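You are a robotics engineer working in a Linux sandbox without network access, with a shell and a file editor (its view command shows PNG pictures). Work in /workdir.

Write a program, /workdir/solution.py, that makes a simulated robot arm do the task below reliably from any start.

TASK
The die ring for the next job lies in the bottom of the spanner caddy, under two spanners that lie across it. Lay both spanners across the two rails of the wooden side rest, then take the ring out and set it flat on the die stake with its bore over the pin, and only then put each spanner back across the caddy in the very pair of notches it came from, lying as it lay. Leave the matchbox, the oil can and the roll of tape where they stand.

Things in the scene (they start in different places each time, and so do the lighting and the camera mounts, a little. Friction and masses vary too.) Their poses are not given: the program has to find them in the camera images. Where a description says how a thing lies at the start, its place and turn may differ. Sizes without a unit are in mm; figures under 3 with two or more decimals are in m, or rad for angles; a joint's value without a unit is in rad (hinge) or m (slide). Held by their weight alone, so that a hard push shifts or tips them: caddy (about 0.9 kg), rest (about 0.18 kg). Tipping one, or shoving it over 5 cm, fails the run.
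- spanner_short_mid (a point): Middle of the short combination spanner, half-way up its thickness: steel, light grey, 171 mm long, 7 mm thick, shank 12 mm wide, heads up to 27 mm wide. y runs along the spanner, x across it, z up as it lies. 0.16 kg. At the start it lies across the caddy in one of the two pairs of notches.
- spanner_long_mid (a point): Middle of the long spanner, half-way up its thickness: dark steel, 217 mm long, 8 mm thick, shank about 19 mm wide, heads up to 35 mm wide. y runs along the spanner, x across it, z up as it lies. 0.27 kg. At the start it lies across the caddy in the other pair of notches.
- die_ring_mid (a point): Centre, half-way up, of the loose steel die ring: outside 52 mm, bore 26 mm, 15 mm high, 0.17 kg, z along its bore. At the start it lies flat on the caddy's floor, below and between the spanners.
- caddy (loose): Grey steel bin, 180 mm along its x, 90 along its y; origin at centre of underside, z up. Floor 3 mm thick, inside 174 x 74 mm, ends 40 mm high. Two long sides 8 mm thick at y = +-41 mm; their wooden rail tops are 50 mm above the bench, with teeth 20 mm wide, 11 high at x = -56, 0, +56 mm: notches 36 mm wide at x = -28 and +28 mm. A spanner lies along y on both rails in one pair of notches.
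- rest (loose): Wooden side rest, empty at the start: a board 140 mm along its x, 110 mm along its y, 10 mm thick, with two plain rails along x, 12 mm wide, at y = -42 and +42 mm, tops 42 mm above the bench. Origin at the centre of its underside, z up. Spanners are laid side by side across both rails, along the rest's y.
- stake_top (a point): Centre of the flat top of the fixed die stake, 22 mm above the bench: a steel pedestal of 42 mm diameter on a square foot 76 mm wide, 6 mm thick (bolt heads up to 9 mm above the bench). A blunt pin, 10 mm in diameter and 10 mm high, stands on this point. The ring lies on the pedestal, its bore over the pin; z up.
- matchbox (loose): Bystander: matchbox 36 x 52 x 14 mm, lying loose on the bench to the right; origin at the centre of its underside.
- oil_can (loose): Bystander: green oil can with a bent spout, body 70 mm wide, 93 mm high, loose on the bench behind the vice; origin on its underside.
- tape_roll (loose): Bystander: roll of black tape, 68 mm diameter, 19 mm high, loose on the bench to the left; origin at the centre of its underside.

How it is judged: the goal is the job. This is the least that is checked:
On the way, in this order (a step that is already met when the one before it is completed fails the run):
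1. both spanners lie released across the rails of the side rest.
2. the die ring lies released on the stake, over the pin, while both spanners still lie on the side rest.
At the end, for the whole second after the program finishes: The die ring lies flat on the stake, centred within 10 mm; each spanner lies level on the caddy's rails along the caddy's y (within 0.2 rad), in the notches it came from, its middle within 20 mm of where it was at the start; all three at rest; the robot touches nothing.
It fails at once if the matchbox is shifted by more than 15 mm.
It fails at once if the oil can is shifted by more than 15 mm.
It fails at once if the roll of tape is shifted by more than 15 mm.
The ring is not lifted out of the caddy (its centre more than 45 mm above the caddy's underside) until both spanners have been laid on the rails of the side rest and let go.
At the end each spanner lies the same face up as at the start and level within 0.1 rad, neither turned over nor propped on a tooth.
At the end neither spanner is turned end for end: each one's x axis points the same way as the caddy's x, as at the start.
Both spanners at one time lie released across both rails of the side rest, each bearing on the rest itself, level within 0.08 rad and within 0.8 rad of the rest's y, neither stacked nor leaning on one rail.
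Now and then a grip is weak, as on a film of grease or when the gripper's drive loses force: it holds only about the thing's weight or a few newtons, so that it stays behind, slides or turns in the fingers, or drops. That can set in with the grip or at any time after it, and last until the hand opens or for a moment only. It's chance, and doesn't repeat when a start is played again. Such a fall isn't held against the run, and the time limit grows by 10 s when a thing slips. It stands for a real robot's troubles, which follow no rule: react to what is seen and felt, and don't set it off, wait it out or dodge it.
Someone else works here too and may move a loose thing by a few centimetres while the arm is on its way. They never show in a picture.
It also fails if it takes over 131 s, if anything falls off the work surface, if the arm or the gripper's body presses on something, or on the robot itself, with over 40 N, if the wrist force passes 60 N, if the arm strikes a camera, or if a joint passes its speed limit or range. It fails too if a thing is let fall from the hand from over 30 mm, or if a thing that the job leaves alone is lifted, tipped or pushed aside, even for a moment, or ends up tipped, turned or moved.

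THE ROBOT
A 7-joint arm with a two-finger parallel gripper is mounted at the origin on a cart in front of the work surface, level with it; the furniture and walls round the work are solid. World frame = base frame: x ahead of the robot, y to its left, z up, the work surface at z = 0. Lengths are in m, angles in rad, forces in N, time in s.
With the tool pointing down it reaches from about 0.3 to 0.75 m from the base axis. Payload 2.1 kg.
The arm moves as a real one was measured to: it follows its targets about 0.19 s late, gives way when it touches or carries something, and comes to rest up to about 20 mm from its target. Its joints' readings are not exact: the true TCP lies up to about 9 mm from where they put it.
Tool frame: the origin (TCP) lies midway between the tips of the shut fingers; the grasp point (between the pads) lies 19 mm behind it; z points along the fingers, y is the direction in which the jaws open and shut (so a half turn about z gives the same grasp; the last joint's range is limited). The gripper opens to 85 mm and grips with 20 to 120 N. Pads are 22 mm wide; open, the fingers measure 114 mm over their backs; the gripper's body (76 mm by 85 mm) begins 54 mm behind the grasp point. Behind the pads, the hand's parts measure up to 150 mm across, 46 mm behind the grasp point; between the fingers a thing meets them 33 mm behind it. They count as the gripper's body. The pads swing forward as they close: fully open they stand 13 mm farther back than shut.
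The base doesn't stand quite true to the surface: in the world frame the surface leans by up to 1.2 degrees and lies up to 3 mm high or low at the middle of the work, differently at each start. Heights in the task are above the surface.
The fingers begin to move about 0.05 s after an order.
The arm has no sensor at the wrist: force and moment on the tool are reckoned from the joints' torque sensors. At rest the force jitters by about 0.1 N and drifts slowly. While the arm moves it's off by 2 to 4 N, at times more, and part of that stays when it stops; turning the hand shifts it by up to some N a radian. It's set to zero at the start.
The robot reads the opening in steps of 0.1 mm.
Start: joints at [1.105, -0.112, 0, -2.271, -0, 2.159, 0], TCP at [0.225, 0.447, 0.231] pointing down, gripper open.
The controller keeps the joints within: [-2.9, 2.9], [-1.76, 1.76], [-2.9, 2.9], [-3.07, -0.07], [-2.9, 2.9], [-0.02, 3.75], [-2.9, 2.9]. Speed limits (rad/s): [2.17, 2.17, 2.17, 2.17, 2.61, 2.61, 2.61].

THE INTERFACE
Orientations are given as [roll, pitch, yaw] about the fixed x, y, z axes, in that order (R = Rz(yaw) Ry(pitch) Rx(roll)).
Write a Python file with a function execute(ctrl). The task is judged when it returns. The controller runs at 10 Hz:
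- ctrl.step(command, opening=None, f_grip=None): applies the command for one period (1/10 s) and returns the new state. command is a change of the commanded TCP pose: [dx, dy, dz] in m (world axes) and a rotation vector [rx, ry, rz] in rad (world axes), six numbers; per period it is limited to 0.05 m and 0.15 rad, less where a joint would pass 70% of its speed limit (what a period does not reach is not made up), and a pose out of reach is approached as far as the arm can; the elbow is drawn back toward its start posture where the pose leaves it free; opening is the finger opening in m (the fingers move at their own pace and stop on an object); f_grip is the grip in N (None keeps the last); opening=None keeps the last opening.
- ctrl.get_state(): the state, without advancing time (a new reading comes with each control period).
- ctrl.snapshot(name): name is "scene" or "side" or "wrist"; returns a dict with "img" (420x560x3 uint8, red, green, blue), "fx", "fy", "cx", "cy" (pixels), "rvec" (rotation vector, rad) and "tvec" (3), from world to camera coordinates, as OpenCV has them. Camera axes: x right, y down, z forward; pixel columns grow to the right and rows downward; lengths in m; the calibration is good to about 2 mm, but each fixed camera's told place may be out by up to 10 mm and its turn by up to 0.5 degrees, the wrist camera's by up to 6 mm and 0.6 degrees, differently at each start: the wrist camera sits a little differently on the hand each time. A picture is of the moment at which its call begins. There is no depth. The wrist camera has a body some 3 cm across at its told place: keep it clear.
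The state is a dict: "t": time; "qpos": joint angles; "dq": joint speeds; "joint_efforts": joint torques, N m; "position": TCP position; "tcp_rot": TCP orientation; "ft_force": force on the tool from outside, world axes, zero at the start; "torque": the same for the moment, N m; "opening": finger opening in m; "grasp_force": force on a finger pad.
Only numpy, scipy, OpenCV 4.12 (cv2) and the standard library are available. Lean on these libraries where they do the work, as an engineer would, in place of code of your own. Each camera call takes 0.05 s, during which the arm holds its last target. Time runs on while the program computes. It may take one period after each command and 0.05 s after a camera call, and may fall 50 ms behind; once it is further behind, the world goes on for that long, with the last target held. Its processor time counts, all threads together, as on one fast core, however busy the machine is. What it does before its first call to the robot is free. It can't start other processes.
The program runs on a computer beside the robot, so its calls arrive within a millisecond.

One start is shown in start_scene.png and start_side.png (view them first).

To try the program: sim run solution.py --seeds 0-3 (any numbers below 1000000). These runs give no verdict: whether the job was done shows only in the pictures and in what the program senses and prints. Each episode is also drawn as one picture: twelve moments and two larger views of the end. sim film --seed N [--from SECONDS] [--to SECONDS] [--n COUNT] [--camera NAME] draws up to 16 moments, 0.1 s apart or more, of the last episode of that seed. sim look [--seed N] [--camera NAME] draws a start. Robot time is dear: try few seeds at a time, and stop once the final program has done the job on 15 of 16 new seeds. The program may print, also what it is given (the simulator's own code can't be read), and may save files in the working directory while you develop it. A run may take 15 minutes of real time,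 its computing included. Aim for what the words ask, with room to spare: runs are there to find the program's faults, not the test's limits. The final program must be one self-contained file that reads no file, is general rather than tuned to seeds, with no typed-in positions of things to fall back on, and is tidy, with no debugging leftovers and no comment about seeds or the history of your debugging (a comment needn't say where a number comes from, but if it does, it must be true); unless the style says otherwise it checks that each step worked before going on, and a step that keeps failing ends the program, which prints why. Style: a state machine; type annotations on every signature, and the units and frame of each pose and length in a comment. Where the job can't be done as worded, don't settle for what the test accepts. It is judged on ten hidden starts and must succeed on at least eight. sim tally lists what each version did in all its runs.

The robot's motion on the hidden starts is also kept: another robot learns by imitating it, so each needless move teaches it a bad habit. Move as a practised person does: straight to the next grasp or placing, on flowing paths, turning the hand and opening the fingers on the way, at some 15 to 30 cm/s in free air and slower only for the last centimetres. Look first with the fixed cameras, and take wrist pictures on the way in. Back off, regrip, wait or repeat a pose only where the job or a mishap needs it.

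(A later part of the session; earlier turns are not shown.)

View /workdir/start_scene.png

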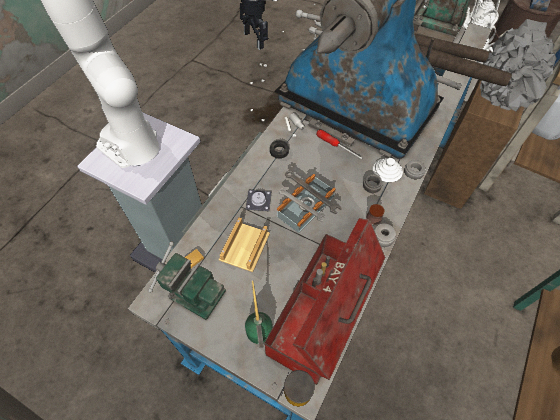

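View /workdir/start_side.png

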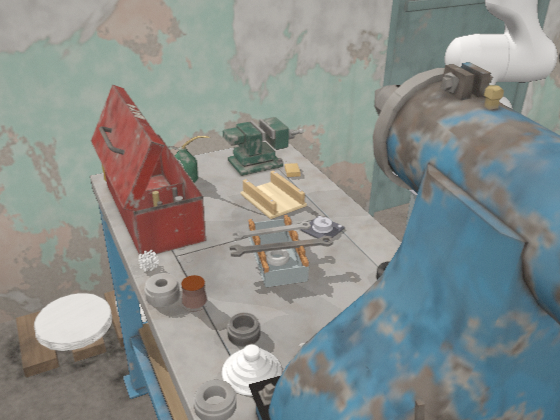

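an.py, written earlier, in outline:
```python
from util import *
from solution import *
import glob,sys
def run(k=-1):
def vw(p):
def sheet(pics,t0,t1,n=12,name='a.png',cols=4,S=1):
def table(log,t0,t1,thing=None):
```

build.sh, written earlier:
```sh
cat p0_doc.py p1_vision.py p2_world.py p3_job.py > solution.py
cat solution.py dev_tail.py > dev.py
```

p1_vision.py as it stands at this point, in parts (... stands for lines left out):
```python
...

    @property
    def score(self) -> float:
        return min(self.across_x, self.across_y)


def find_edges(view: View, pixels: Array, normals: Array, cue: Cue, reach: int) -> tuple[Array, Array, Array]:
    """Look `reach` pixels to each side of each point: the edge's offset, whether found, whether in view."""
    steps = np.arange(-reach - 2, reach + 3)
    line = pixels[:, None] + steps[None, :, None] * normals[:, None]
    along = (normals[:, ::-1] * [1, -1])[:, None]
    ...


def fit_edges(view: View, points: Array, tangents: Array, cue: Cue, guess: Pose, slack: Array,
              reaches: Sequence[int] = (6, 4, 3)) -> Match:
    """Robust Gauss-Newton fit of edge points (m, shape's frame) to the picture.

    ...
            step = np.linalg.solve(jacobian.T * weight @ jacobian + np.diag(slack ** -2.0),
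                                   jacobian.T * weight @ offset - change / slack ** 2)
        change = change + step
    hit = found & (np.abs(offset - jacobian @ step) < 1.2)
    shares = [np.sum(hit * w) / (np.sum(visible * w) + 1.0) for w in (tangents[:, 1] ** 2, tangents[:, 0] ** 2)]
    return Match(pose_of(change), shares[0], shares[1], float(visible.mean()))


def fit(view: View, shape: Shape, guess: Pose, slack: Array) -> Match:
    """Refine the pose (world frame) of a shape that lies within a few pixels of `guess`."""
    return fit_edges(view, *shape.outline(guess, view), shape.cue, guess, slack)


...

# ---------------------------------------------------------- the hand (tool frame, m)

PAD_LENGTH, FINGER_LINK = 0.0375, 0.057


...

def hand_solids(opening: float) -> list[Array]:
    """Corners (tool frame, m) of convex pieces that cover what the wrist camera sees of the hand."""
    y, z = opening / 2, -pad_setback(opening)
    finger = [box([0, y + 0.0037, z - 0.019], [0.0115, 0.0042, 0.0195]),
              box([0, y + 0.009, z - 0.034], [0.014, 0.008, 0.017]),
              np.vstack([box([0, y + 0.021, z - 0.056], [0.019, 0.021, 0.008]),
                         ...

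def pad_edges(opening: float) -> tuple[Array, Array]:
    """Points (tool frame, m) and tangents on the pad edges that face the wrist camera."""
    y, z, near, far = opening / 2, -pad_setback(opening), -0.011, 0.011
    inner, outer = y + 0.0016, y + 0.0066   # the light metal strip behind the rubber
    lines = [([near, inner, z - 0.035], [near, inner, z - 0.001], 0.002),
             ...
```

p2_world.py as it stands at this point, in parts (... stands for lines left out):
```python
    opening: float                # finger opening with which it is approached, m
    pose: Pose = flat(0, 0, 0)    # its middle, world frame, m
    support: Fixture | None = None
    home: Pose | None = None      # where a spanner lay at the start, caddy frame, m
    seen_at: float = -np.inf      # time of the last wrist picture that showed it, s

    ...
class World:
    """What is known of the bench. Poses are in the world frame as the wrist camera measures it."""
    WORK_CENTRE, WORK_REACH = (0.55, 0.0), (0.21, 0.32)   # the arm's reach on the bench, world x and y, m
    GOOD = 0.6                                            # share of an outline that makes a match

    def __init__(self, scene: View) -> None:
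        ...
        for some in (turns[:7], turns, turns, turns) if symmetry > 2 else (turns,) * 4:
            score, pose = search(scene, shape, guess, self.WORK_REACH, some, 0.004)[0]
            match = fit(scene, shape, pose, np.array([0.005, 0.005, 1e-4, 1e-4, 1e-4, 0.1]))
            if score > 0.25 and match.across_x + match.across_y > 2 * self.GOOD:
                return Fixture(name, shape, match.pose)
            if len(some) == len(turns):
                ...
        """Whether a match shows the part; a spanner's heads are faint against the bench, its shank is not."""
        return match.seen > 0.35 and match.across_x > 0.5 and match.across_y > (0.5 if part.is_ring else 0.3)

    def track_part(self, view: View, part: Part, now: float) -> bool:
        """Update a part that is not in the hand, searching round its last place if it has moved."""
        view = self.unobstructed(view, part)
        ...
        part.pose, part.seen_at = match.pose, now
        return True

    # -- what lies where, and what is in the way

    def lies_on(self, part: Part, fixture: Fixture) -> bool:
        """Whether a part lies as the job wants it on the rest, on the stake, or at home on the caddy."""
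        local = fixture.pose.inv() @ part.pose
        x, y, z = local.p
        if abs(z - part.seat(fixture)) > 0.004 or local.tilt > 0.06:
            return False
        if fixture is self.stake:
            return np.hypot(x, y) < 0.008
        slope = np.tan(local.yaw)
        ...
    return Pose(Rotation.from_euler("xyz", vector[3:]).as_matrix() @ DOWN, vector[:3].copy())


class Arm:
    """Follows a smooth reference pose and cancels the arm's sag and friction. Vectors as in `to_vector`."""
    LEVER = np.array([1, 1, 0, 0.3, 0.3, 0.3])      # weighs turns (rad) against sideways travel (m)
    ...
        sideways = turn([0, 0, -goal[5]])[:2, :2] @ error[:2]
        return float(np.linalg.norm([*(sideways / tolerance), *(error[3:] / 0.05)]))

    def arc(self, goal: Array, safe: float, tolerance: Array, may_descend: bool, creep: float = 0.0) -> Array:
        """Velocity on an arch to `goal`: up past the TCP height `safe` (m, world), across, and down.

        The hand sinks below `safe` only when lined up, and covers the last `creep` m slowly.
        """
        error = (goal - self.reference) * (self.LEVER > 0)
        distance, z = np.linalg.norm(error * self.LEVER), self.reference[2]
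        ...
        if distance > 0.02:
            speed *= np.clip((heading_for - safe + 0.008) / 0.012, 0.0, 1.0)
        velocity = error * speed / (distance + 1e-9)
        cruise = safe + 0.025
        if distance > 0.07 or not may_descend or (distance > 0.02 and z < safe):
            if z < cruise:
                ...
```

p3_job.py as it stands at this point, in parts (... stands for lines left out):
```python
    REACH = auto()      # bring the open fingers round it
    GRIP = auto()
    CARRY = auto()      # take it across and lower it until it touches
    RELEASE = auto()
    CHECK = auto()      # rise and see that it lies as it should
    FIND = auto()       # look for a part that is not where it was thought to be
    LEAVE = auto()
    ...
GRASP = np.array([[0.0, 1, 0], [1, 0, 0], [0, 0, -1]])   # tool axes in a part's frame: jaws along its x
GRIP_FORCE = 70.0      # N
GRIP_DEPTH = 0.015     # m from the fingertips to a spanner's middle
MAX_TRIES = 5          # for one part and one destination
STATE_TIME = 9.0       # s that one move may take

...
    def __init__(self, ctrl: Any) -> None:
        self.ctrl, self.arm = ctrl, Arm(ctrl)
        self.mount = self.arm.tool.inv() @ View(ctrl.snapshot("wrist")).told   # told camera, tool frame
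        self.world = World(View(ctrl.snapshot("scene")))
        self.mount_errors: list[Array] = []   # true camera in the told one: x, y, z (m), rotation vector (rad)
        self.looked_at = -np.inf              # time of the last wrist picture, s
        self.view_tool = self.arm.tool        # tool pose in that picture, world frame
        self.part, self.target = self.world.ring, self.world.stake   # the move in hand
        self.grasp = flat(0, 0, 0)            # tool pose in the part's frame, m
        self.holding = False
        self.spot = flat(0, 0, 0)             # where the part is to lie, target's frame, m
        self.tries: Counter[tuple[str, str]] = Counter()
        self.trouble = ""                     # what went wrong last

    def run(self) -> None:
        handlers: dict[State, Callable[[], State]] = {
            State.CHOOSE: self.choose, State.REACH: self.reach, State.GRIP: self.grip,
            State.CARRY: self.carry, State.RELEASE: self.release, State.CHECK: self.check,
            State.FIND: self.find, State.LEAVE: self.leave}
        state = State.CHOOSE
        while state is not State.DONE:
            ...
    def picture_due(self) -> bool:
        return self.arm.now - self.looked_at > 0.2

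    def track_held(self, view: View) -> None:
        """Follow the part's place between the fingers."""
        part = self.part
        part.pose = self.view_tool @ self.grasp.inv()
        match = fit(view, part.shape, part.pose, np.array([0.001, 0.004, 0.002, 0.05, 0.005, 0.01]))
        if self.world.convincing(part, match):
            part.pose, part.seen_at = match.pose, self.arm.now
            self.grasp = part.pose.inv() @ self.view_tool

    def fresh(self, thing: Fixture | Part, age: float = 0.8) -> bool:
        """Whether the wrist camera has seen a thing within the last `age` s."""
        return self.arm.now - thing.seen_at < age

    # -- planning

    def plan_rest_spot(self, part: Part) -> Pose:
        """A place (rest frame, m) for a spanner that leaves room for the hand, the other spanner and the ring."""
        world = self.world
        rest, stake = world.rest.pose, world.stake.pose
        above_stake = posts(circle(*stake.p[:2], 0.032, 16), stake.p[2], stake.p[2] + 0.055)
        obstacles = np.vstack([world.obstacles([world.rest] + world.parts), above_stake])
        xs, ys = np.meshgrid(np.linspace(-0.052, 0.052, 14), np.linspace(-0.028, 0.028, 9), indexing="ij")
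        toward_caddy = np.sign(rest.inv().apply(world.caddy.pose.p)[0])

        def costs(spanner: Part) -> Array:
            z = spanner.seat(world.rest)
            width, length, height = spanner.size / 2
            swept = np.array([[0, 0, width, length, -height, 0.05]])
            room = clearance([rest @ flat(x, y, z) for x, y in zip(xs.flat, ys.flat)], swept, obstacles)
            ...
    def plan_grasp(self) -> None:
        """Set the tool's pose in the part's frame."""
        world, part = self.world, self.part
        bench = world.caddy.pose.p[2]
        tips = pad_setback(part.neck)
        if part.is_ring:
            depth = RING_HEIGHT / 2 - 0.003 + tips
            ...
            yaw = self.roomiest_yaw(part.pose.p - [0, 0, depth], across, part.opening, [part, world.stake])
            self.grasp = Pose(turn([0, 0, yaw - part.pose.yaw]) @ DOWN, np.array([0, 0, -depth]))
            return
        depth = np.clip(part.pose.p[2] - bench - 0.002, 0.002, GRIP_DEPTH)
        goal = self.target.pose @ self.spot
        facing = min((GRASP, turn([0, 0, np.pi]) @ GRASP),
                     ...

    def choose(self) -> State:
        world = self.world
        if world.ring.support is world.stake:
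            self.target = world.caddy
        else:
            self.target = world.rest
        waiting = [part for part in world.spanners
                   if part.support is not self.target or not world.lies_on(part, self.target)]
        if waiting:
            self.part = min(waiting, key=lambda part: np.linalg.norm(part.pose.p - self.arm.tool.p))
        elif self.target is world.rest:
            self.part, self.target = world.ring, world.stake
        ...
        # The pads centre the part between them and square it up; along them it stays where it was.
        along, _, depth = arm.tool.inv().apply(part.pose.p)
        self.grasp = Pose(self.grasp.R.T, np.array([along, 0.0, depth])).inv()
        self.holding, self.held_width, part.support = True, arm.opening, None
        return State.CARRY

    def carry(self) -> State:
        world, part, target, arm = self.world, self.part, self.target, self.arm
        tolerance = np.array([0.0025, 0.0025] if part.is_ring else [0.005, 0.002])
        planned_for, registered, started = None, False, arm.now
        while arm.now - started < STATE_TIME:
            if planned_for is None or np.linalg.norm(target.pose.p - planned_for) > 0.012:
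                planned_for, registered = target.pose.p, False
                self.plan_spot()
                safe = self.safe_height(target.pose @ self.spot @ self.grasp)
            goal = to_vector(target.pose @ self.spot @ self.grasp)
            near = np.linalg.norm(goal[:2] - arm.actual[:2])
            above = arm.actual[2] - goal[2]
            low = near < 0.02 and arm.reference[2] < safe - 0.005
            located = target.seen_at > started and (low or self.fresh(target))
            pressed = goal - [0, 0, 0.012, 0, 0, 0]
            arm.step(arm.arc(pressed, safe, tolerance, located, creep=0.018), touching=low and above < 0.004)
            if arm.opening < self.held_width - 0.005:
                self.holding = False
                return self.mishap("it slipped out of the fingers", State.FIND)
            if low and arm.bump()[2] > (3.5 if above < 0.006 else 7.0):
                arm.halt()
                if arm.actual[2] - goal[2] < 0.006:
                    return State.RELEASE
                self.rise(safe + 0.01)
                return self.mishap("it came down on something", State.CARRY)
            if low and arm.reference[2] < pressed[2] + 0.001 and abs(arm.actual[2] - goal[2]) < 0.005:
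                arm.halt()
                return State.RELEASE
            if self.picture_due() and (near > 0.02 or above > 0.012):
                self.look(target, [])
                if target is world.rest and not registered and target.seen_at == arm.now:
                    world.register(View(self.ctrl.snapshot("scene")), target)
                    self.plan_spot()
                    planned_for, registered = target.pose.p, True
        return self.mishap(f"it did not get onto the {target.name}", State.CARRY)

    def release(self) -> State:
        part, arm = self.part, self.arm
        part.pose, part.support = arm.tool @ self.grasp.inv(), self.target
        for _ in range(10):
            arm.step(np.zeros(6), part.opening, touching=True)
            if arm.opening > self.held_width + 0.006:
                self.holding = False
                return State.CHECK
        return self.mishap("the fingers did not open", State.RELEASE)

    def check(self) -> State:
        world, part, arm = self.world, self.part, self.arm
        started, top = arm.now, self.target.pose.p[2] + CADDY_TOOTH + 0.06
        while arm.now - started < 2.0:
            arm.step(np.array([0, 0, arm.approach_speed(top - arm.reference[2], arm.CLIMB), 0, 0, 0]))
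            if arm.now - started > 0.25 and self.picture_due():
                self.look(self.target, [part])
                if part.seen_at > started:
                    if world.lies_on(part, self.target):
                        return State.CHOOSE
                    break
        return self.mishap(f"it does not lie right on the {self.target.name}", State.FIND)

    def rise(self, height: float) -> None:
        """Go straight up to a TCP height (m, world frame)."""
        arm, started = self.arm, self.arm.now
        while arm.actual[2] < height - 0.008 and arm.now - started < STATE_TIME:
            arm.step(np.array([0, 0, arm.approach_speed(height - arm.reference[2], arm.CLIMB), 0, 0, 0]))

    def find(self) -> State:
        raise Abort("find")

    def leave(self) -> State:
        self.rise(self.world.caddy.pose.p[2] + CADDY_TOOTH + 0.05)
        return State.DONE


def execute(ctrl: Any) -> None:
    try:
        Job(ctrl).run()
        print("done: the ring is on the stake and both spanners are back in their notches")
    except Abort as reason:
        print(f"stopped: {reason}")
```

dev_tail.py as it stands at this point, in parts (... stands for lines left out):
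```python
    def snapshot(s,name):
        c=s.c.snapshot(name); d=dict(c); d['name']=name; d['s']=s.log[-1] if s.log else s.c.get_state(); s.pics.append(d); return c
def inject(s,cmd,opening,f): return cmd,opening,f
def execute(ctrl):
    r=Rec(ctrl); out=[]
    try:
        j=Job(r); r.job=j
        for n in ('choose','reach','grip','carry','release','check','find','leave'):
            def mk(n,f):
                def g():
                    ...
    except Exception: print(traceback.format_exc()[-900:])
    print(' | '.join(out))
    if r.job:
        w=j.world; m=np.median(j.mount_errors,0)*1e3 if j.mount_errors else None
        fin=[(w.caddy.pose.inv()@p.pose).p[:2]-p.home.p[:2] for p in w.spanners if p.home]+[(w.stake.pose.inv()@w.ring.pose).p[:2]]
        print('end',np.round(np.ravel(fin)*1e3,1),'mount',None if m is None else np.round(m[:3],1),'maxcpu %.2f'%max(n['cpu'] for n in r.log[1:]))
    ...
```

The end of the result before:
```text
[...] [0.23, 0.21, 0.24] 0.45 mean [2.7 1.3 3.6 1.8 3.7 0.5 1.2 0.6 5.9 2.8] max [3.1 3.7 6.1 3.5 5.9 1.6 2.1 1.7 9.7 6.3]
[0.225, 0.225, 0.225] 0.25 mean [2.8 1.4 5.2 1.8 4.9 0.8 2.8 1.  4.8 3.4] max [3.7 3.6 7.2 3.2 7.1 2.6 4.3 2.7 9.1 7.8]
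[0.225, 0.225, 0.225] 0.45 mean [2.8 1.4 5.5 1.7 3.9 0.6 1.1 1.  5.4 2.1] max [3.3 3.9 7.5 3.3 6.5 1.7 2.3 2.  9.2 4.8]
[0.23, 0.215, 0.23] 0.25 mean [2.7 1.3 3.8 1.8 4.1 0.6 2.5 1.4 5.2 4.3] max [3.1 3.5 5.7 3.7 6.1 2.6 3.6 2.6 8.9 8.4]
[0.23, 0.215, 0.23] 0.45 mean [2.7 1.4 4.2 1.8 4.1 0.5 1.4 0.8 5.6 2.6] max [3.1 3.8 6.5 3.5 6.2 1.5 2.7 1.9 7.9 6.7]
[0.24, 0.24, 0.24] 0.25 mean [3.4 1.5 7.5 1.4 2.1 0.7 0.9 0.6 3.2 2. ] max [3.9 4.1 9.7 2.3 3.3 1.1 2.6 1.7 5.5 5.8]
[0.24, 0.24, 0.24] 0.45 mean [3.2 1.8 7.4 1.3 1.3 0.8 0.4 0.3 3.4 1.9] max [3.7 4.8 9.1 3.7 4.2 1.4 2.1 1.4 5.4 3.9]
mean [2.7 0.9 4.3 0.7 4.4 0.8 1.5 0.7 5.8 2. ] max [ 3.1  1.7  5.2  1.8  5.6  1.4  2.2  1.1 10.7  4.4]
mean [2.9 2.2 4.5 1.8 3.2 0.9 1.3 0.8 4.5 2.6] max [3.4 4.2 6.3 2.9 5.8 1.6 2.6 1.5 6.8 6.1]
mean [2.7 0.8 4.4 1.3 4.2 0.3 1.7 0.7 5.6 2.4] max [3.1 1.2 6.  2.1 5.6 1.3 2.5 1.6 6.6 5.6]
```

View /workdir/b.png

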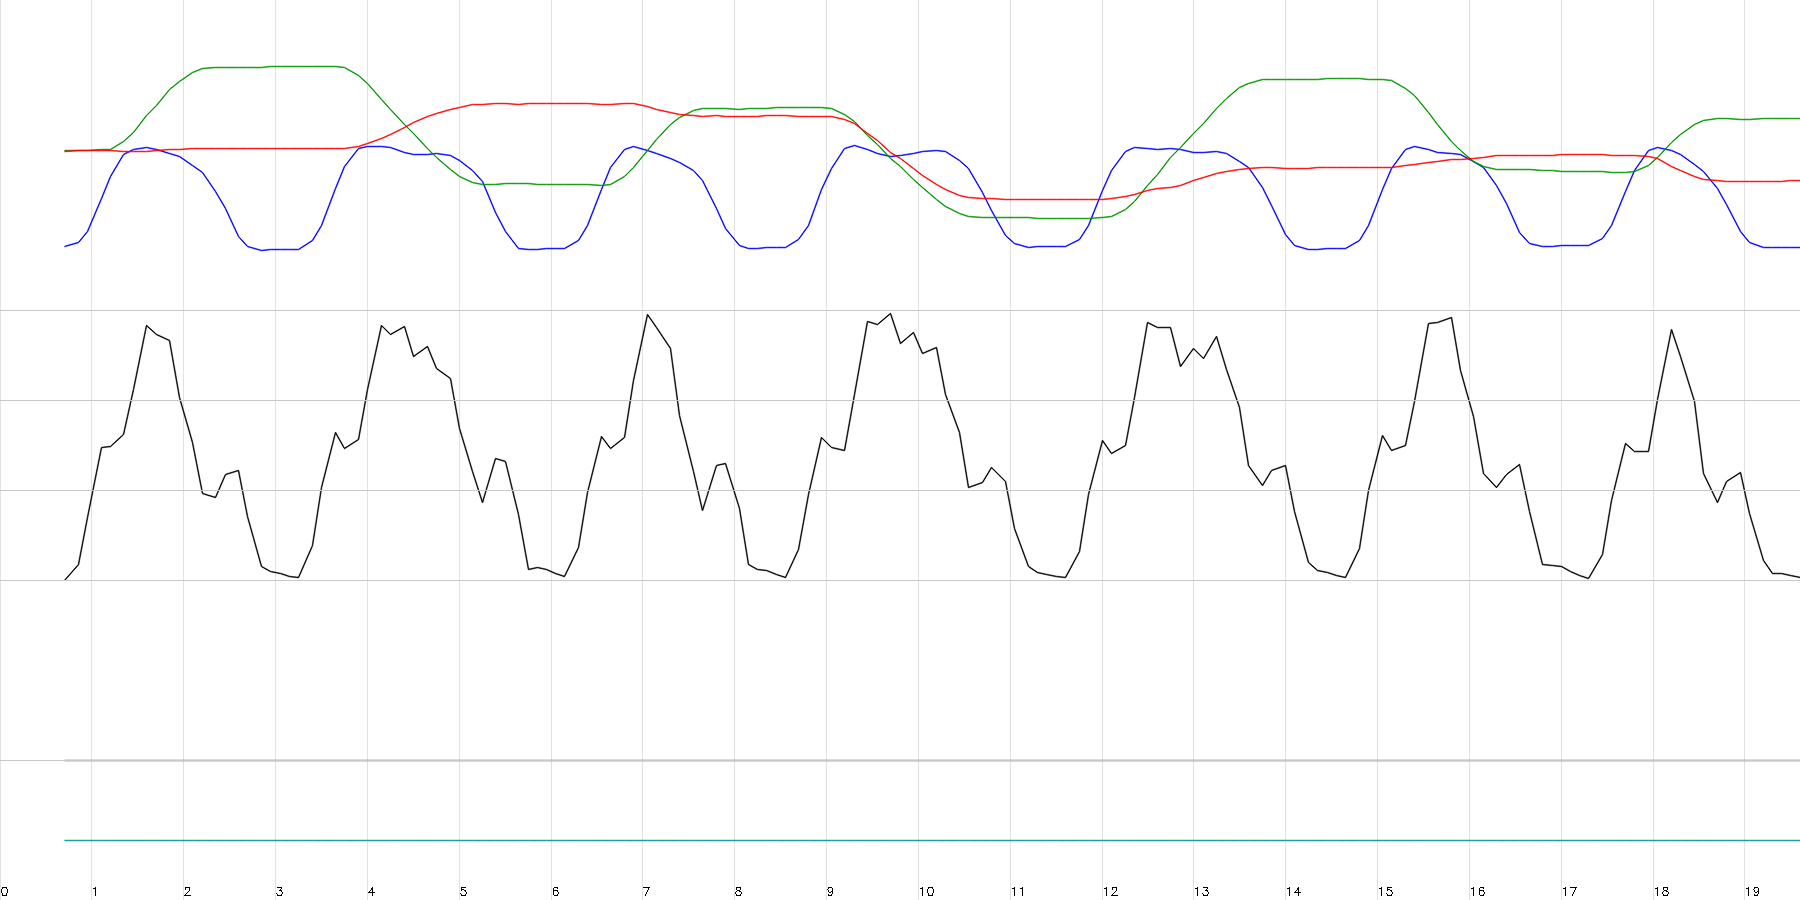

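```bash
cd /workdir; cat > ed.py <<'E'
class F:
    def __init__(s,n): s.n=n; s.s=open(n).read()
    def __enter__(s): return s
    def __exit__(s,*a):
        if a[0] is None: open(s.n,'w').write(s.s)
    def r(s,a,b):
        assert s.s.count(a)==1,(s.s.count(a),a); s.s=s.s.replace(a,b)
    def cut(s,a,b,new):
        i=s.s.index(a); j=s.s.index(b,i) if b else len(s.s); s.s=s.s[:i]+new+s.s[j:]
E
python3 - <<'E'
from ed import F
with F('p1_vision.py') as f:
    f.r("    hit = found & (np.abs(offset - jacobian @ step) < 1.2)","    close = max(1.2, 0.0009 * view.focal[0] / np.linalg.norm(guess.p - view.pose.p))   # pixels\n    hit = found & (np.abs(offset - jacobian @ step) < close)")
    f.r("y, z, near, far = opening / 2, -pad_setback(opening), -0.011, 0.011","y, z, near, far = opening / 2, -pad_setback(opening) - PAD_TIP, -0.011, 0.011")
    f.r("    y, z = opening / 2, -pad_setback(opening)\n","    y, z = opening / 2, -pad_setback(opening) - PAD_TIP\n")
    f.r("PAD_LENGTH, FINGER_LINK = 0.0375, 0.057","FINGER_LINK = 0.057\nPAD_TIP = 0.0036   # the pads' corners in the picture lie this far behind the fingertips")
with F('p2_world.py') as f:
    f.cut("class Arm:","    def halt(",'''def joint_axes(joints: Array) -> tuple[Array, Array]:
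    """Directions of the joint axes and points (m) on them, world frame, for joint angles in rad."""
    links = [(0, 0.333, 0), (0, 0, -1), (0, 0.316, 1), (0.0825, 0, 1), (-0.0825, 0.384, -1), (0, 0, 1),
             (0.088, 0.107, 1)]   # a and d in m, alpha in quarter turns (modified Denavit-Hartenberg)
    frames = list(itertools.accumulate(
        (Pose(turn([alpha * np.pi / 2, 0, 0]), np.array([a, 0, 0])) @ flat(0, 0, d, angle)
         for (a, d, alpha), angle in zip(links, joints)), Pose.__matmul__))
    return np.array([frame.R[:, 2] for frame in frames]), np.array([frame.p for frame in frames])


class Arm:
    """Follows a smooth reference pose and cancels the arm's sag and friction. Vectors as in `to_vector`."""
    LEVER = np.array([1, 1, 0, 0.3, 0.3, 0.3])      # weighs turns (rad) against sideways travel (m)
    SPEED, CLIMB, SINK = 0.27, 0.20, 0.14           # m/s
    BRAKE, PUSH = 0.45, 0.9                         # m/s^2
    LAG = np.array([0.235, 0.18, 0.24, 0.20, 0.22, 0.19])          # s behind its target, by axis
    JOINT_STIFFNESS = np.diag([40.0, 30, 50, 25, 35, 25, 10])      # N m/rad
    FLANGE_STIFFNESS = np.diag([1070.0] * 3 + [72.0] * 3)          # N/m and N m/rad
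    FRICTION = np.array([0.5, 2.4, 0.0, 1.8, 0.45, 1.5, 2.0])      # N m made up for, by joint

    def __init__(self, ctrl: Any) -> None:
        self.ctrl = ctrl
        self.read(ctrl.get_state())
        self.reference, self.sent = self.actual.copy(), self.actual.copy()
        self.velocity = np.zeros(6)
        self.sliding = np.zeros(7)    # which way each joint last ran, -1 to 1
        self.bias = np.zeros(6)       # where the arm comes to rest, minus its target
        self.stray = np.zeros(6)      # the part of the present error that the bias does not yet cancel
        self.period = 0.1             # length of the last cycle, s
        self.targets = deque([(self.now, self.reference.copy())], maxlen=8)
        self.forces = deque([self.force], maxlen=8)

    def read(self, state: dict[str, Any]) -> None:
        self.now, self.joints = state["t"], np.array(state["qpos"])
        self.tool = Pose(Rotation.from_euler("xyz", state["tcp_rot"]).as_matrix(), np.array(state["position"]))
        self.actual = to_vector(self.tool)
        self.force = np.array(state["ft_force"])   # N, world frame
        self.opening, self.squeeze = state["opening"], state["grasp_force"]

    def friction_lead(self, travel: Array) -> Array:
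        """How far the target must lead to overcome the joints' friction, as the reference moves by `travel`."""
        axes, points = joint_axes(self.joints)
        flange = np.hstack([np.cross(axes, points[-1] - points), axes]).T
        tcp = np.hstack([np.cross(axes, self.tool.p - points), axes @ turn([0, 0, self.actual[5]])]).T
        self.sliding = np.clip(self.sliding + np.linalg.pinv(tcp) @ travel / 0.005, -1, 1)
        stiffness = self.JOINT_STIFFNESS + flange.T @ self.FLANGE_STIFFNESS @ flange
        return tcp @ np.linalg.solve(stiffness, self.FRICTION * self.sliding)

    def step(self, velocity: Array, opening: float | None = None, grip: float | None = None,
             touching: bool = False) -> None:
        """One control period toward a reference velocity; while `touching`, errors are left uncorrected."""
        change = velocity - self.velocity
        limit = self.PUSH * self.period
        change[2] = np.clip(change[2], -limit, limit)
        change[self.LEVER > 0] *= min(1.0, limit / (np.linalg.norm(change * self.LEVER) + 1e-9))
        self.velocity += change
        self.reference += self.velocity * self.period
        target, last, before = self.reference - self.bias, self.sent, self.now
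        self.sent = target + self.friction_lead(self.velocity * self.period)
        command = [*(self.sent - last)[:3], *rotvec_of(to_pose(self.sent).R @ to_pose(last).R.T)]
        self.read(self.ctrl.step(command, opening, grip))
        self.period = float(np.clip(0.5 * (self.period + self.now - before), 0.1, 0.14))
        self.targets.append((self.now, target))
        self.forces.append(self.force)
        times, targets = zip(*self.targets)
        expected = [np.interp(self.now - lag + np.array([-0.07, 0, 0.07]), times, axis).mean()
                    for lag, axis in zip(self.LAG, np.transpose(targets))]
        self.stray = self.actual - expected - self.bias
        if not touching:
            self.bias += 0.35 * self.stray

''')
    f.r("may_descend: bool, creep: float = 0.0) -> Array:","may_descend: bool, creep: float = 0.0,\n            headroom: float = 0.025) -> Array:")
    f.r("cruise = safe + 0.025","cruise = safe + headroom")
    f.r("        The hand sinks below","        It travels `headroom` m above `safe`. The hand sinks below")
    f.r("when lined up, and covers the last","when lined up,\n        and covers the last")
    f.r('''    home: Pose | None = None ''','''    misses: int = 0               # wrist pictures in a row that should have shown it and did not
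    home: Pose | None = None ''')
    f.cut("    def track_part(","    # -- what lies where",'''    def track_part(self, view: View, part: Part, now: float) -> None:
        """Update a part that is not in the hand, searching round its last place if it has moved."""
        view = self.unobstructed(view, part)
        guess, slack = part.pose, self.LOOSE_SLACK * 0.5
        if part.support is not None:
            local = part.support.pose.inv() @ part.pose
            guess = part.support.pose @ flat(*local.p[:2], part.seat(part.support), local.yaw)
            slack = np.array([0.004, 0.004, 0.0007, 0.005, 0.005, 0.05])
        if sample(view.clear, view.project(guess.apply(part.shape.upper)), cv2.INTER_NEAREST).mean() < 0.4:
            return
        match = fit(view, part.shape, guess, slack)
        if match.score < 0.55 or part.seen_at < 0:
            turns = [0.0] if part.is_ring else np.arange(-3, 4) * 0.04
            pose = search(view, part.shape, guess, (0.04, 0.04), turns, 0.0015)[0][1]
            match = max(match, fit(view, part.shape, pose, slack), key=lambda m: m.total)
        if self.convincing(part, match):
            part.pose, part.seen_at, part.misses = match.pose, now, 0
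        elif match.seen > 0.6 and match.across_x < 0.4:
            part.misses += 1

    def hunt(self, view: View, part: Part, around: Pose, turns: Array, reach: Sequence[float],
             cell: float) -> Match:
        """The best match for a part that may lie at any height or slant within `reach` m of `around` (world)."""
        others = [other for other in self.parts if other is not part and other.is_ring == part.is_ring]
        view = view.behind(solid for other in others if not other.misses for solid in other.solids())
        bench = self.bench_height(around.p)
        matches = []
        for height in (0.0, 0.024, 0.047):
            guess = self.levelled(around, self.level).shifted([0, 0, bench + height + part.size[2] / 2 - around.p[2]])
            for _, pose in search(view, part.shape, guess, reach, turns, cell)[:3]:
                slants = [[0.3 * k, 0, 0] for k in (-1, 0, 1)] + [[0, 0.3 * k, 0] for k in (-1, 1) if part.is_ring]
                for slant in slants if height else [[0, 0, 0]]:
                    start = pose @ Pose(turn(slant), np.zeros(3))
                    rough = fit(view, part.shape, start, self.LOOSE_SLACK, (10, 6))
                    matches.append(fit(view, part.shape, rough.pose, self.LOOSE_SLACK))
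        return max(matches, key=lambda m: m.total * min(m.seen + 0.3, 1.0))

    def settle(self, part: Part, pose: Pose, now: float) -> None:
        """Take a part as found at `pose` (world frame), and work out what it lies on."""
        part.pose, part.seen_at, part.misses, part.support = pose, now, 0, None
        for fixture in self.fixtures:
            local = fixture.pose.inv() @ pose
            inside = np.all(np.abs(local.p[:2]) < np.abs(fixture.shape.upper).max(0)[:2])
            if inside and abs(local.p[2] - part.seat(fixture)) < 0.004 and local.tilt < 0.08:
                part.support = fixture

    def bench_height(self, at: Array) -> float:
        """Height (m) of the bench near a point (world frame), from the fixtures standing on it."""
        places = np.array([fixture.pose.p for fixture in self.fixtures])
        weights = np.array([1.0 if fixture.seen_at > 0 else 0.01 for fixture in self.fixtures])
        return float(np.average(places[:, 2], weights=weights / (np.sum((places - at)[:, :2] ** 2, 1) + 0.002)))

''')
    f.r("    GOOD = 0.6 ","    LOOSE_SLACK = np.array([0.006, 0.006, 0.008, 0.12, 0.08, 0.06])   # see `fit_edges`\n    GOOD = 0.6 ")
    f.r("match.across_x + match.across_y > 2 * self.GOOD","match.total > 2 * self.GOOD")
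with F('p1_vision.py') as f:
    f.r('''        return min(self.across_x, self.across_y)
''','''        return min(self.across_x, self.across_y)

    @property
    def total(self) -> float:
        return self.across_x + self.across_y
''')
    f.r("guess: Pose, slack: Array) -> Match:","guess: Pose, slack: Array, reaches: Sequence[int] = (6, 4, 3)) -> Match:")
    f.r("shape.cue, guess, slack)","shape.cue, guess, slack, reaches)")
    f.r("              reaches: Sequence[int] = (6, 4, 3)) -> Match:","              reaches: Sequence[int]) -> Match:")
with F('p3_job.py') as f:
    f.r("        self.world = World(View(ctrl.snapshot(\"scene\")))\n","        self.first_scene = View(ctrl.snapshot(\"scene\"))\n        self.world = World(self.first_scene)\n")
    f.r("        self.trouble = \"\"                     # what went wrong last\n","")
    f.r("        self.holding = False\n        self.spot","        self.holding, self.held_width = False, 0.0   # m between the pads\n        self.picked_at = flat(0, 0, 0)        # tool pose at the last grip, world frame, m\n        self.source: Fixture | None = None    # what the part lay on then\n        self.spot")
    f.r("    RELEASE = auto()\n","    PUT_BACK = auto()   # the grip is weak: set it down again where it lay\n    RELEASE = auto()\n")
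    f.r("State.CARRY: self.carry, State.RELEASE: self.release, State.CHECK: self.check,\n            State.FIND","State.CARRY: self.carry, State.PUT_BACK: self.put_back, State.RELEASE: self.release,\n            State.CHECK: self.check, State.FIND")
    f.cut("    def track_held(","    def fresh(",'''    def track_held(self, view: View) -> None:
        """Follow the part's place between the fingers, where it may slide and turn."""
        part, world = self.part, self.world
        part.pose = self.view_tool @ self.grasp.inv()
        if part.is_ring and self.source is world.caddy and self.view_tool.p[2] < self.picked_at.p[2] + 0.05:
            return   # the caddy's rail still hides it
        # Fit in a frame at the pads whose x is the jaws' direction: the pads fix all but y, z and the turn about x.
        pads = Pose(self.view_tool.R @ GRASP, part.pose.p)
        within = pads.inv() @ part.pose
        slack = np.array([0.001, 0.003, 0.0015, 0.03, 0.005, 0.01])

        def attempt(start: Pose, reaches: Sequence[int]) -> Match:
            points, tangents = part.shape.outline(start @ within, view)
            return fit_edges(view, within.apply(points), tangents @ within.R.T, Cue.EDGE, start, slack, reaches)

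        match = attempt(pads, (6, 4, 3))
        if match.score < 0.45:
            starts = [pads @ Pose(turn([angle, 0, 0]), np.array([0, 0, drop]))
                      for angle in (-0.45, -0.3, -0.15, 0, 0.15, 0.3, 0.45) for drop in (0, -0.007)]
            rough = max((attempt(start, (12, 5)) for start in starts), key=lambda m: m.total)
            other = attempt(rough.pose, (4, 3))
            match = other if other.total > match.total + 0.25 else match
        if world.convincing(part, match):
            part.pose, part.seen_at = match.pose @ within, self.arm.now
            self.grasp = part.pose.inv() @ self.view_tool

''')
    f.r("        bench = world.caddy.pose.p[2]\n","")
    f.r("part.pose.p[2] - bench - 0.002, 0.002","part.pose.p[2] - world.bench_height(part.pose.p) - 0.001, 0.002")
    f.r('''        if world.ring.support is world.stake:
            self.target = world.caddy
        else:
            self.target = world.rest
        waiting = [part for part in world.spanners
                   if part.support is not self.target or not world.lies_on(part, self.target)]''','''        self.target = world.caddy if world.lies_on(world.ring, world.stake) else world.rest
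        waiting = [part for part in world.spanners if not world.lies_on(part, self.target)]''')
    f.r("key=lambda part: np.linalg.norm(part.pose.p - self.arm.tool.p))","key=lambda part: (part.support is not None,\n                                                       np.linalg.norm(part.pose.p - self.arm.tool.p)))")
    f.r("        self.holding, self.held_width, part.support = True, arm.opening, None\n","        self.holding, self.held_width = True, arm.opening\n        self.picked_at, self.source, part.support = arm.tool, part.support, None\n")
    f.cut("    def carry(","def execute(",'''    def carry(self) -> State:
        world, part, target, arm = self.world, self.part, self.target, self.arm
        tolerance = np.array([0.0025, 0.0025] if part.is_ring else [0.005, 0.002])
        planned_for, planned_grasp, registered, started = None, self.grasp, False, arm.now
        while arm.now - started < STATE_TIME:
            turned = (planned_grasp.inv() @ self.grasp).tilt > 0.06
            if planned_for is None or turned or np.linalg.norm(target.pose.p - planned_for) > 0.012:
                planned_for, planned_grasp, registered = target.pose.p, self.grasp, False
                self.plan_spot()
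                safe = self.safe_height(target.pose @ self.spot @ self.grasp)
            goal = to_vector(target.pose @ self.spot @ self.grasp)
            goal[3:5] = np.clip(goal[3:5], -MAX_LEAN, MAX_LEAN)
            near = np.linalg.norm(goal[:2] - arm.actual[:2])
            above = arm.actual[2] - goal[2]
            low = near < 0.02 and arm.reference[2] < safe - 0.005
            located = target.seen_at > started and (low or self.fresh(target))
            pressed = goal - [0, 0, 0.012, 0, 0, 0]
            arm.step(arm.arc(pressed, safe, tolerance, located, creep=0.018, headroom=0.015),
                     touching=low and above < 0.004)
            over_source = np.linalg.norm(arm.reference[:2] - self.picked_at.p[:2]) < 0.006
            if arm.opening < self.held_width - 0.005:
                self.holding = False
                part.pose = (self.picked_at if over_source else arm.tool) @ self.grasp.inv()
                part.support = self.source if over_source else target if near < 0.01 else None
                return self.mishap("it slipped out of the fingers", State.FIND)
            if arm.squeeze < WEAK_GRIP and over_source and not low:
                return self.mishap("the grip has gone weak", State.PUT_BACK)
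            if low and arm.bump()[2] > (3.5 if above < 0.006 else 7.0):
                arm.halt()
                if arm.actual[2] - goal[2] < 0.006 + 0.003 * self.tries[part.name, target.name]:
                    return State.RELEASE
                self.rise(safe + 0.01)
                return self.mishap("it came down on something", State.CARRY)
            if low and arm.reference[2] < pressed[2] + 0.001 and arm.actual[2] - goal[2] < 0.005:
                arm.halt()
                return State.RELEASE
            if self.picture_due() and (near > 0.02 or above > 0.012):
                self.look(target, [])
                if target is world.rest and not registered and target.seen_at == arm.now:
                    world.register(View(self.ctrl.snapshot("scene")), target)
                    self.plan_spot()
                    planned_for, registered = target.pose.p, True
        return self.mishap(f"it did not get onto the {target.name}", State.CARRY)

    def put_back(self) -> State:
        part, arm = self.part, self.arm
        goal, started = to_vector(self.picked_at), arm.now
        arm.halt()
        while arm.now - started < 3.0:
            arm.step(arm.arc(goal, goal[2], np.array([0.003, 0.003]), True))
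            if arm.opening < self.held_width - 0.005:
                break
            if arm.now - started > 0.25 and (arm.actual[2] < goal[2] + 0.003 or arm.bump()[2] > 7.0):
                break
        arm.halt()
        in_place = arm.opening > self.held_width - 0.005 and arm.actual[2] < goal[2] + 0.004
        part.pose, part.support = self.picked_at @ self.grasp.inv(), self.source
        self.open_fingers()
        return State.GRIP if in_place else State.FIND

    def open_fingers(self) -> None:
        """Let go, with the arm standing still."""
        for _ in range(15):
            self.arm.step(np.zeros(6), self.part.opening, touching=True)
            if self.arm.opening > self.part.neck + 0.006:
                self.holding = False
                return
        raise Abort("the fingers do not open")

    def release(self) -> State:
        self.part.pose, self.part.support = self.arm.tool @ self.grasp.inv(), self.target
        self.open_fingers()
        return State.CHECK

    def check(self) -> State:
        world, part, arm = self.world, self.part, self.arm
        started, top = arm.now, self.target.pose.p[2] + CADDY_TOOTH + 0.05
        lying = [other for other in world.spanners if other is not part and other.support is self.target]
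        while arm.now - started < 1.6:
            self.climb(top)
            if arm.now - started > 0.25 and self.picture_due():
                self.look(self.target, [part] + lying)
                if part.seen_at > started and world.lies_on(part, self.target):
                    return State.CHOOSE
        return self.mishap(f"it does not lie right on the {self.target.name}", State.FIND)

    def climb(self, height: float) -> None:
        """One period straight up toward a TCP height (m, world frame)."""
        arm = self.arm
        arm.step(np.array([0, 0, arm.approach_speed(max(height - arm.reference[2], 0.0), arm.CLIMB), 0, 0, 0]))

    def rise(self, height: float) -> None:
        """Go straight up to a TCP height (m, world frame)."""
        started = self.arm.now
        while self.arm.actual[2] < height - 0.008 and self.arm.now - started < STATE_TIME:
            self.climb(height)

    def find(self) -> State:
        world, part, arm = self.world, self.part, self.arm
        started = arm.now
        around = part.pose
        for far in (False, True):
            if far:
                around = self.find_in_scene()
            # From here the wrist camera sees the place past the open fingers.
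            heading = np.clip(arm.actual[5], -0.5, 0.5)
            place = flat(*around.p[:2], world.bench_height(around.p), heading).apply(np.array([0.03, 0, 0.13]))
            goal, safe = np.array([*place, 0, 0, heading]), place[2] - 0.04
            began = arm.now
            while arm.now - began < STATE_TIME and np.abs(arm.actual - goal)[:3].max() > 0.012:
                wide = arm.actual[2] > safe - 0.015
                arm.step(arm.arc(goal, safe, np.ones(2), False, headroom=0.04), 0.08 if wide else part.opening)
                if part.support is not None and arm.now - started > 0.4 and self.picture_due():
                    self.look(part.support, [part])
                    if part.seen_at > started + 0.4:
                        return State.CHOOSE
            arm.step(np.zeros(6))
            view = self.wrist_view()
            if view is None:
                raise Abort("the fingers are not to be seen in the wrist picture")
            for fixture in world.fixtures:
                world.track_fixture(view, fixture, arm.now, part, wanted=True)
            for turns in self.turn_ranges():
                match = world.hunt(view, part, around, turns, (0.11, 0.13), 0.002)
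                if match.seen > 0.5 and match.total > 1.15 and world.convincing(part, match):
                    arm.step(np.zeros(6))
                    world.settle(part, match.pose, arm.now)
                    return State.CHOOSE
        return self.mishap("it is not to be seen", State.FIND)

    def turn_ranges(self) -> list[Array]:
        """Turns (rad) from the part's last heading at which to look for it, the likely ones first."""
        if self.part.is_ring:
            return [np.zeros(1)]
        return [np.arange(-0.6, 0.61, 0.05), np.arange(0.65, 2 * np.pi - 0.6, 0.05)]

    def find_in_scene(self) -> Pose:
        """The likeliest pose (world frame) of the part among what has changed in the scene camera's view."""
        world, part = self.world, self.part
        scene = View(self.ctrl.snapshot("scene"))
        changed = np.uint8(np.abs(scene.rgb - self.first_scene.rgb).max(2) > 12)
        scene.clear = cv2.dilate(changed, np.ones((13, 13), np.uint8))
        scene.pose = scene.pose.shifted(world.scene_offset)
        turns = np.zeros(1) if part.is_ring else np.arange(-1.5, 1.6, 0.1)
        centre = flat(*World.WORK_CENTRE, 0.0, part.pose.yaw)
        return world.hunt(scene, part, centre, turns, World.WORK_REACH, 0.003).pose

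    def leave(self) -> State:
        self.rise(self.world.caddy.pose.p[2] + CADDY_TOOTH + 0.04)
        return State.DONE


''')
    f.r("MAX_TRIES = 5 ","WEAK_GRIP = 30.0       # N\nMAX_LEAN = 0.7         # rad by which the hand may lean to level a part that has turned in it\nMAX_TRIES = 5 ")
with F('p2_world.py') as f:
    f.r("        local = fixture.pose.inv() @ part.pose\n        x, y, z = local.p\n        if abs(z - part.seat(fixture)) > 0.004 or local.tilt > 0.06:\n            return False\n","        if part.support is not fixture or part.misses > 1:\n            return False\n        local = fixture.pose.inv() @ part.pose\n        x, y, _ = local.p\n")
with F('dev_tail.py') as f:
    f.r("'carry','release'","'carry','put_back','release'")
    f.r("m=np.median(j.mount_errors,0)*1e3 if j.mount_errors else None","m=np.median([(j.mount@Pose(turn(e[3:]),e[:3]).inv()@j.mount.inv()).p for e in j.mount_errors],0)*1e3 if j.mount_errors else None")
E
sh build.sh; sim run dev.py --seeds 0-1; python3 -c "
from an import *
log,pics,ev=run(-2); plot(log)
t=[e[0] for e in ev if e[2]=='ring' and e[1] in('grip','release')]
sheet(pics,t[0]+1,t[-1]+1.5,12)"
```

View /workdir/a.png

View /workdir/b.png

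```text
seed 0: ran (30.32 s, 0.23 s of it while the program computed)
  peaks (forces smoothed over 0.04 s; joint_speed as a share of its limit): {'wrist_N': 6.41, 'joint_speed': 0.41}
  printed:
    DONE
    7s long  w16.6 F69 d(0.0 -0.2 -1.3) spot(4 -21) | 12s short w11.0 F69 d(-1.3 0.0 -0.5) spot(-52 0) | 18s ring w48.3 F73 d(-0.6 3.4 2.0) spot(0 0) | 23s short w10.9 F69 d(4.1 0.2 -0.8) spot(31 -3) | 28s long  w16.5 F69 d(1.7 2.1 -1.5) spot(-28 1)
    end [1.5 3.  4.5 1.7 1.  5.9] mount [ 4.  -3.2 -1.1] maxcpu 0.10
    runs/r1799219113906
seed 1: ran (42.68 s, 0.18 s of it while the program computed)
  peaks (forces smoothed over 0.04 s; joint_speed as a share of its limit): {'wrist_N': 28.3, 'joint_speed': 0.42}
  printed:
    15.2 s: ring: it is not where it was
    17.8 s: ring: the fingers met something on the way down
    DONE
    7s short w10.9 F68 d(1.1 2.4 -1.6) spot(-12 0) | 12s long  w16.6 F69 d(-0.1 -2.4 -0.4) spot(44 0) | 30s ring w48.5 F74 d(0.5 -0.9 -0.9) spot(0 0) | 35s long  w16.6 F69 d(2.3 -0.2 -2.1) spot(27 1) | 41s short w11.0 F68 d(1.3 -0.8 -2.0) spot(-28 2)
    end [ 3.  -0.2  1.7 -0.4 -1.7  6.6] mount [ 3.2  2.8 -0.3] maxcpu 0.13
    runs/r1799219148923
seed 0 drawn, picture: /workdir/pics/film_23_0.png
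seed 1 drawn, picture: /workdir/pics/film_23_1.png
2 run
```

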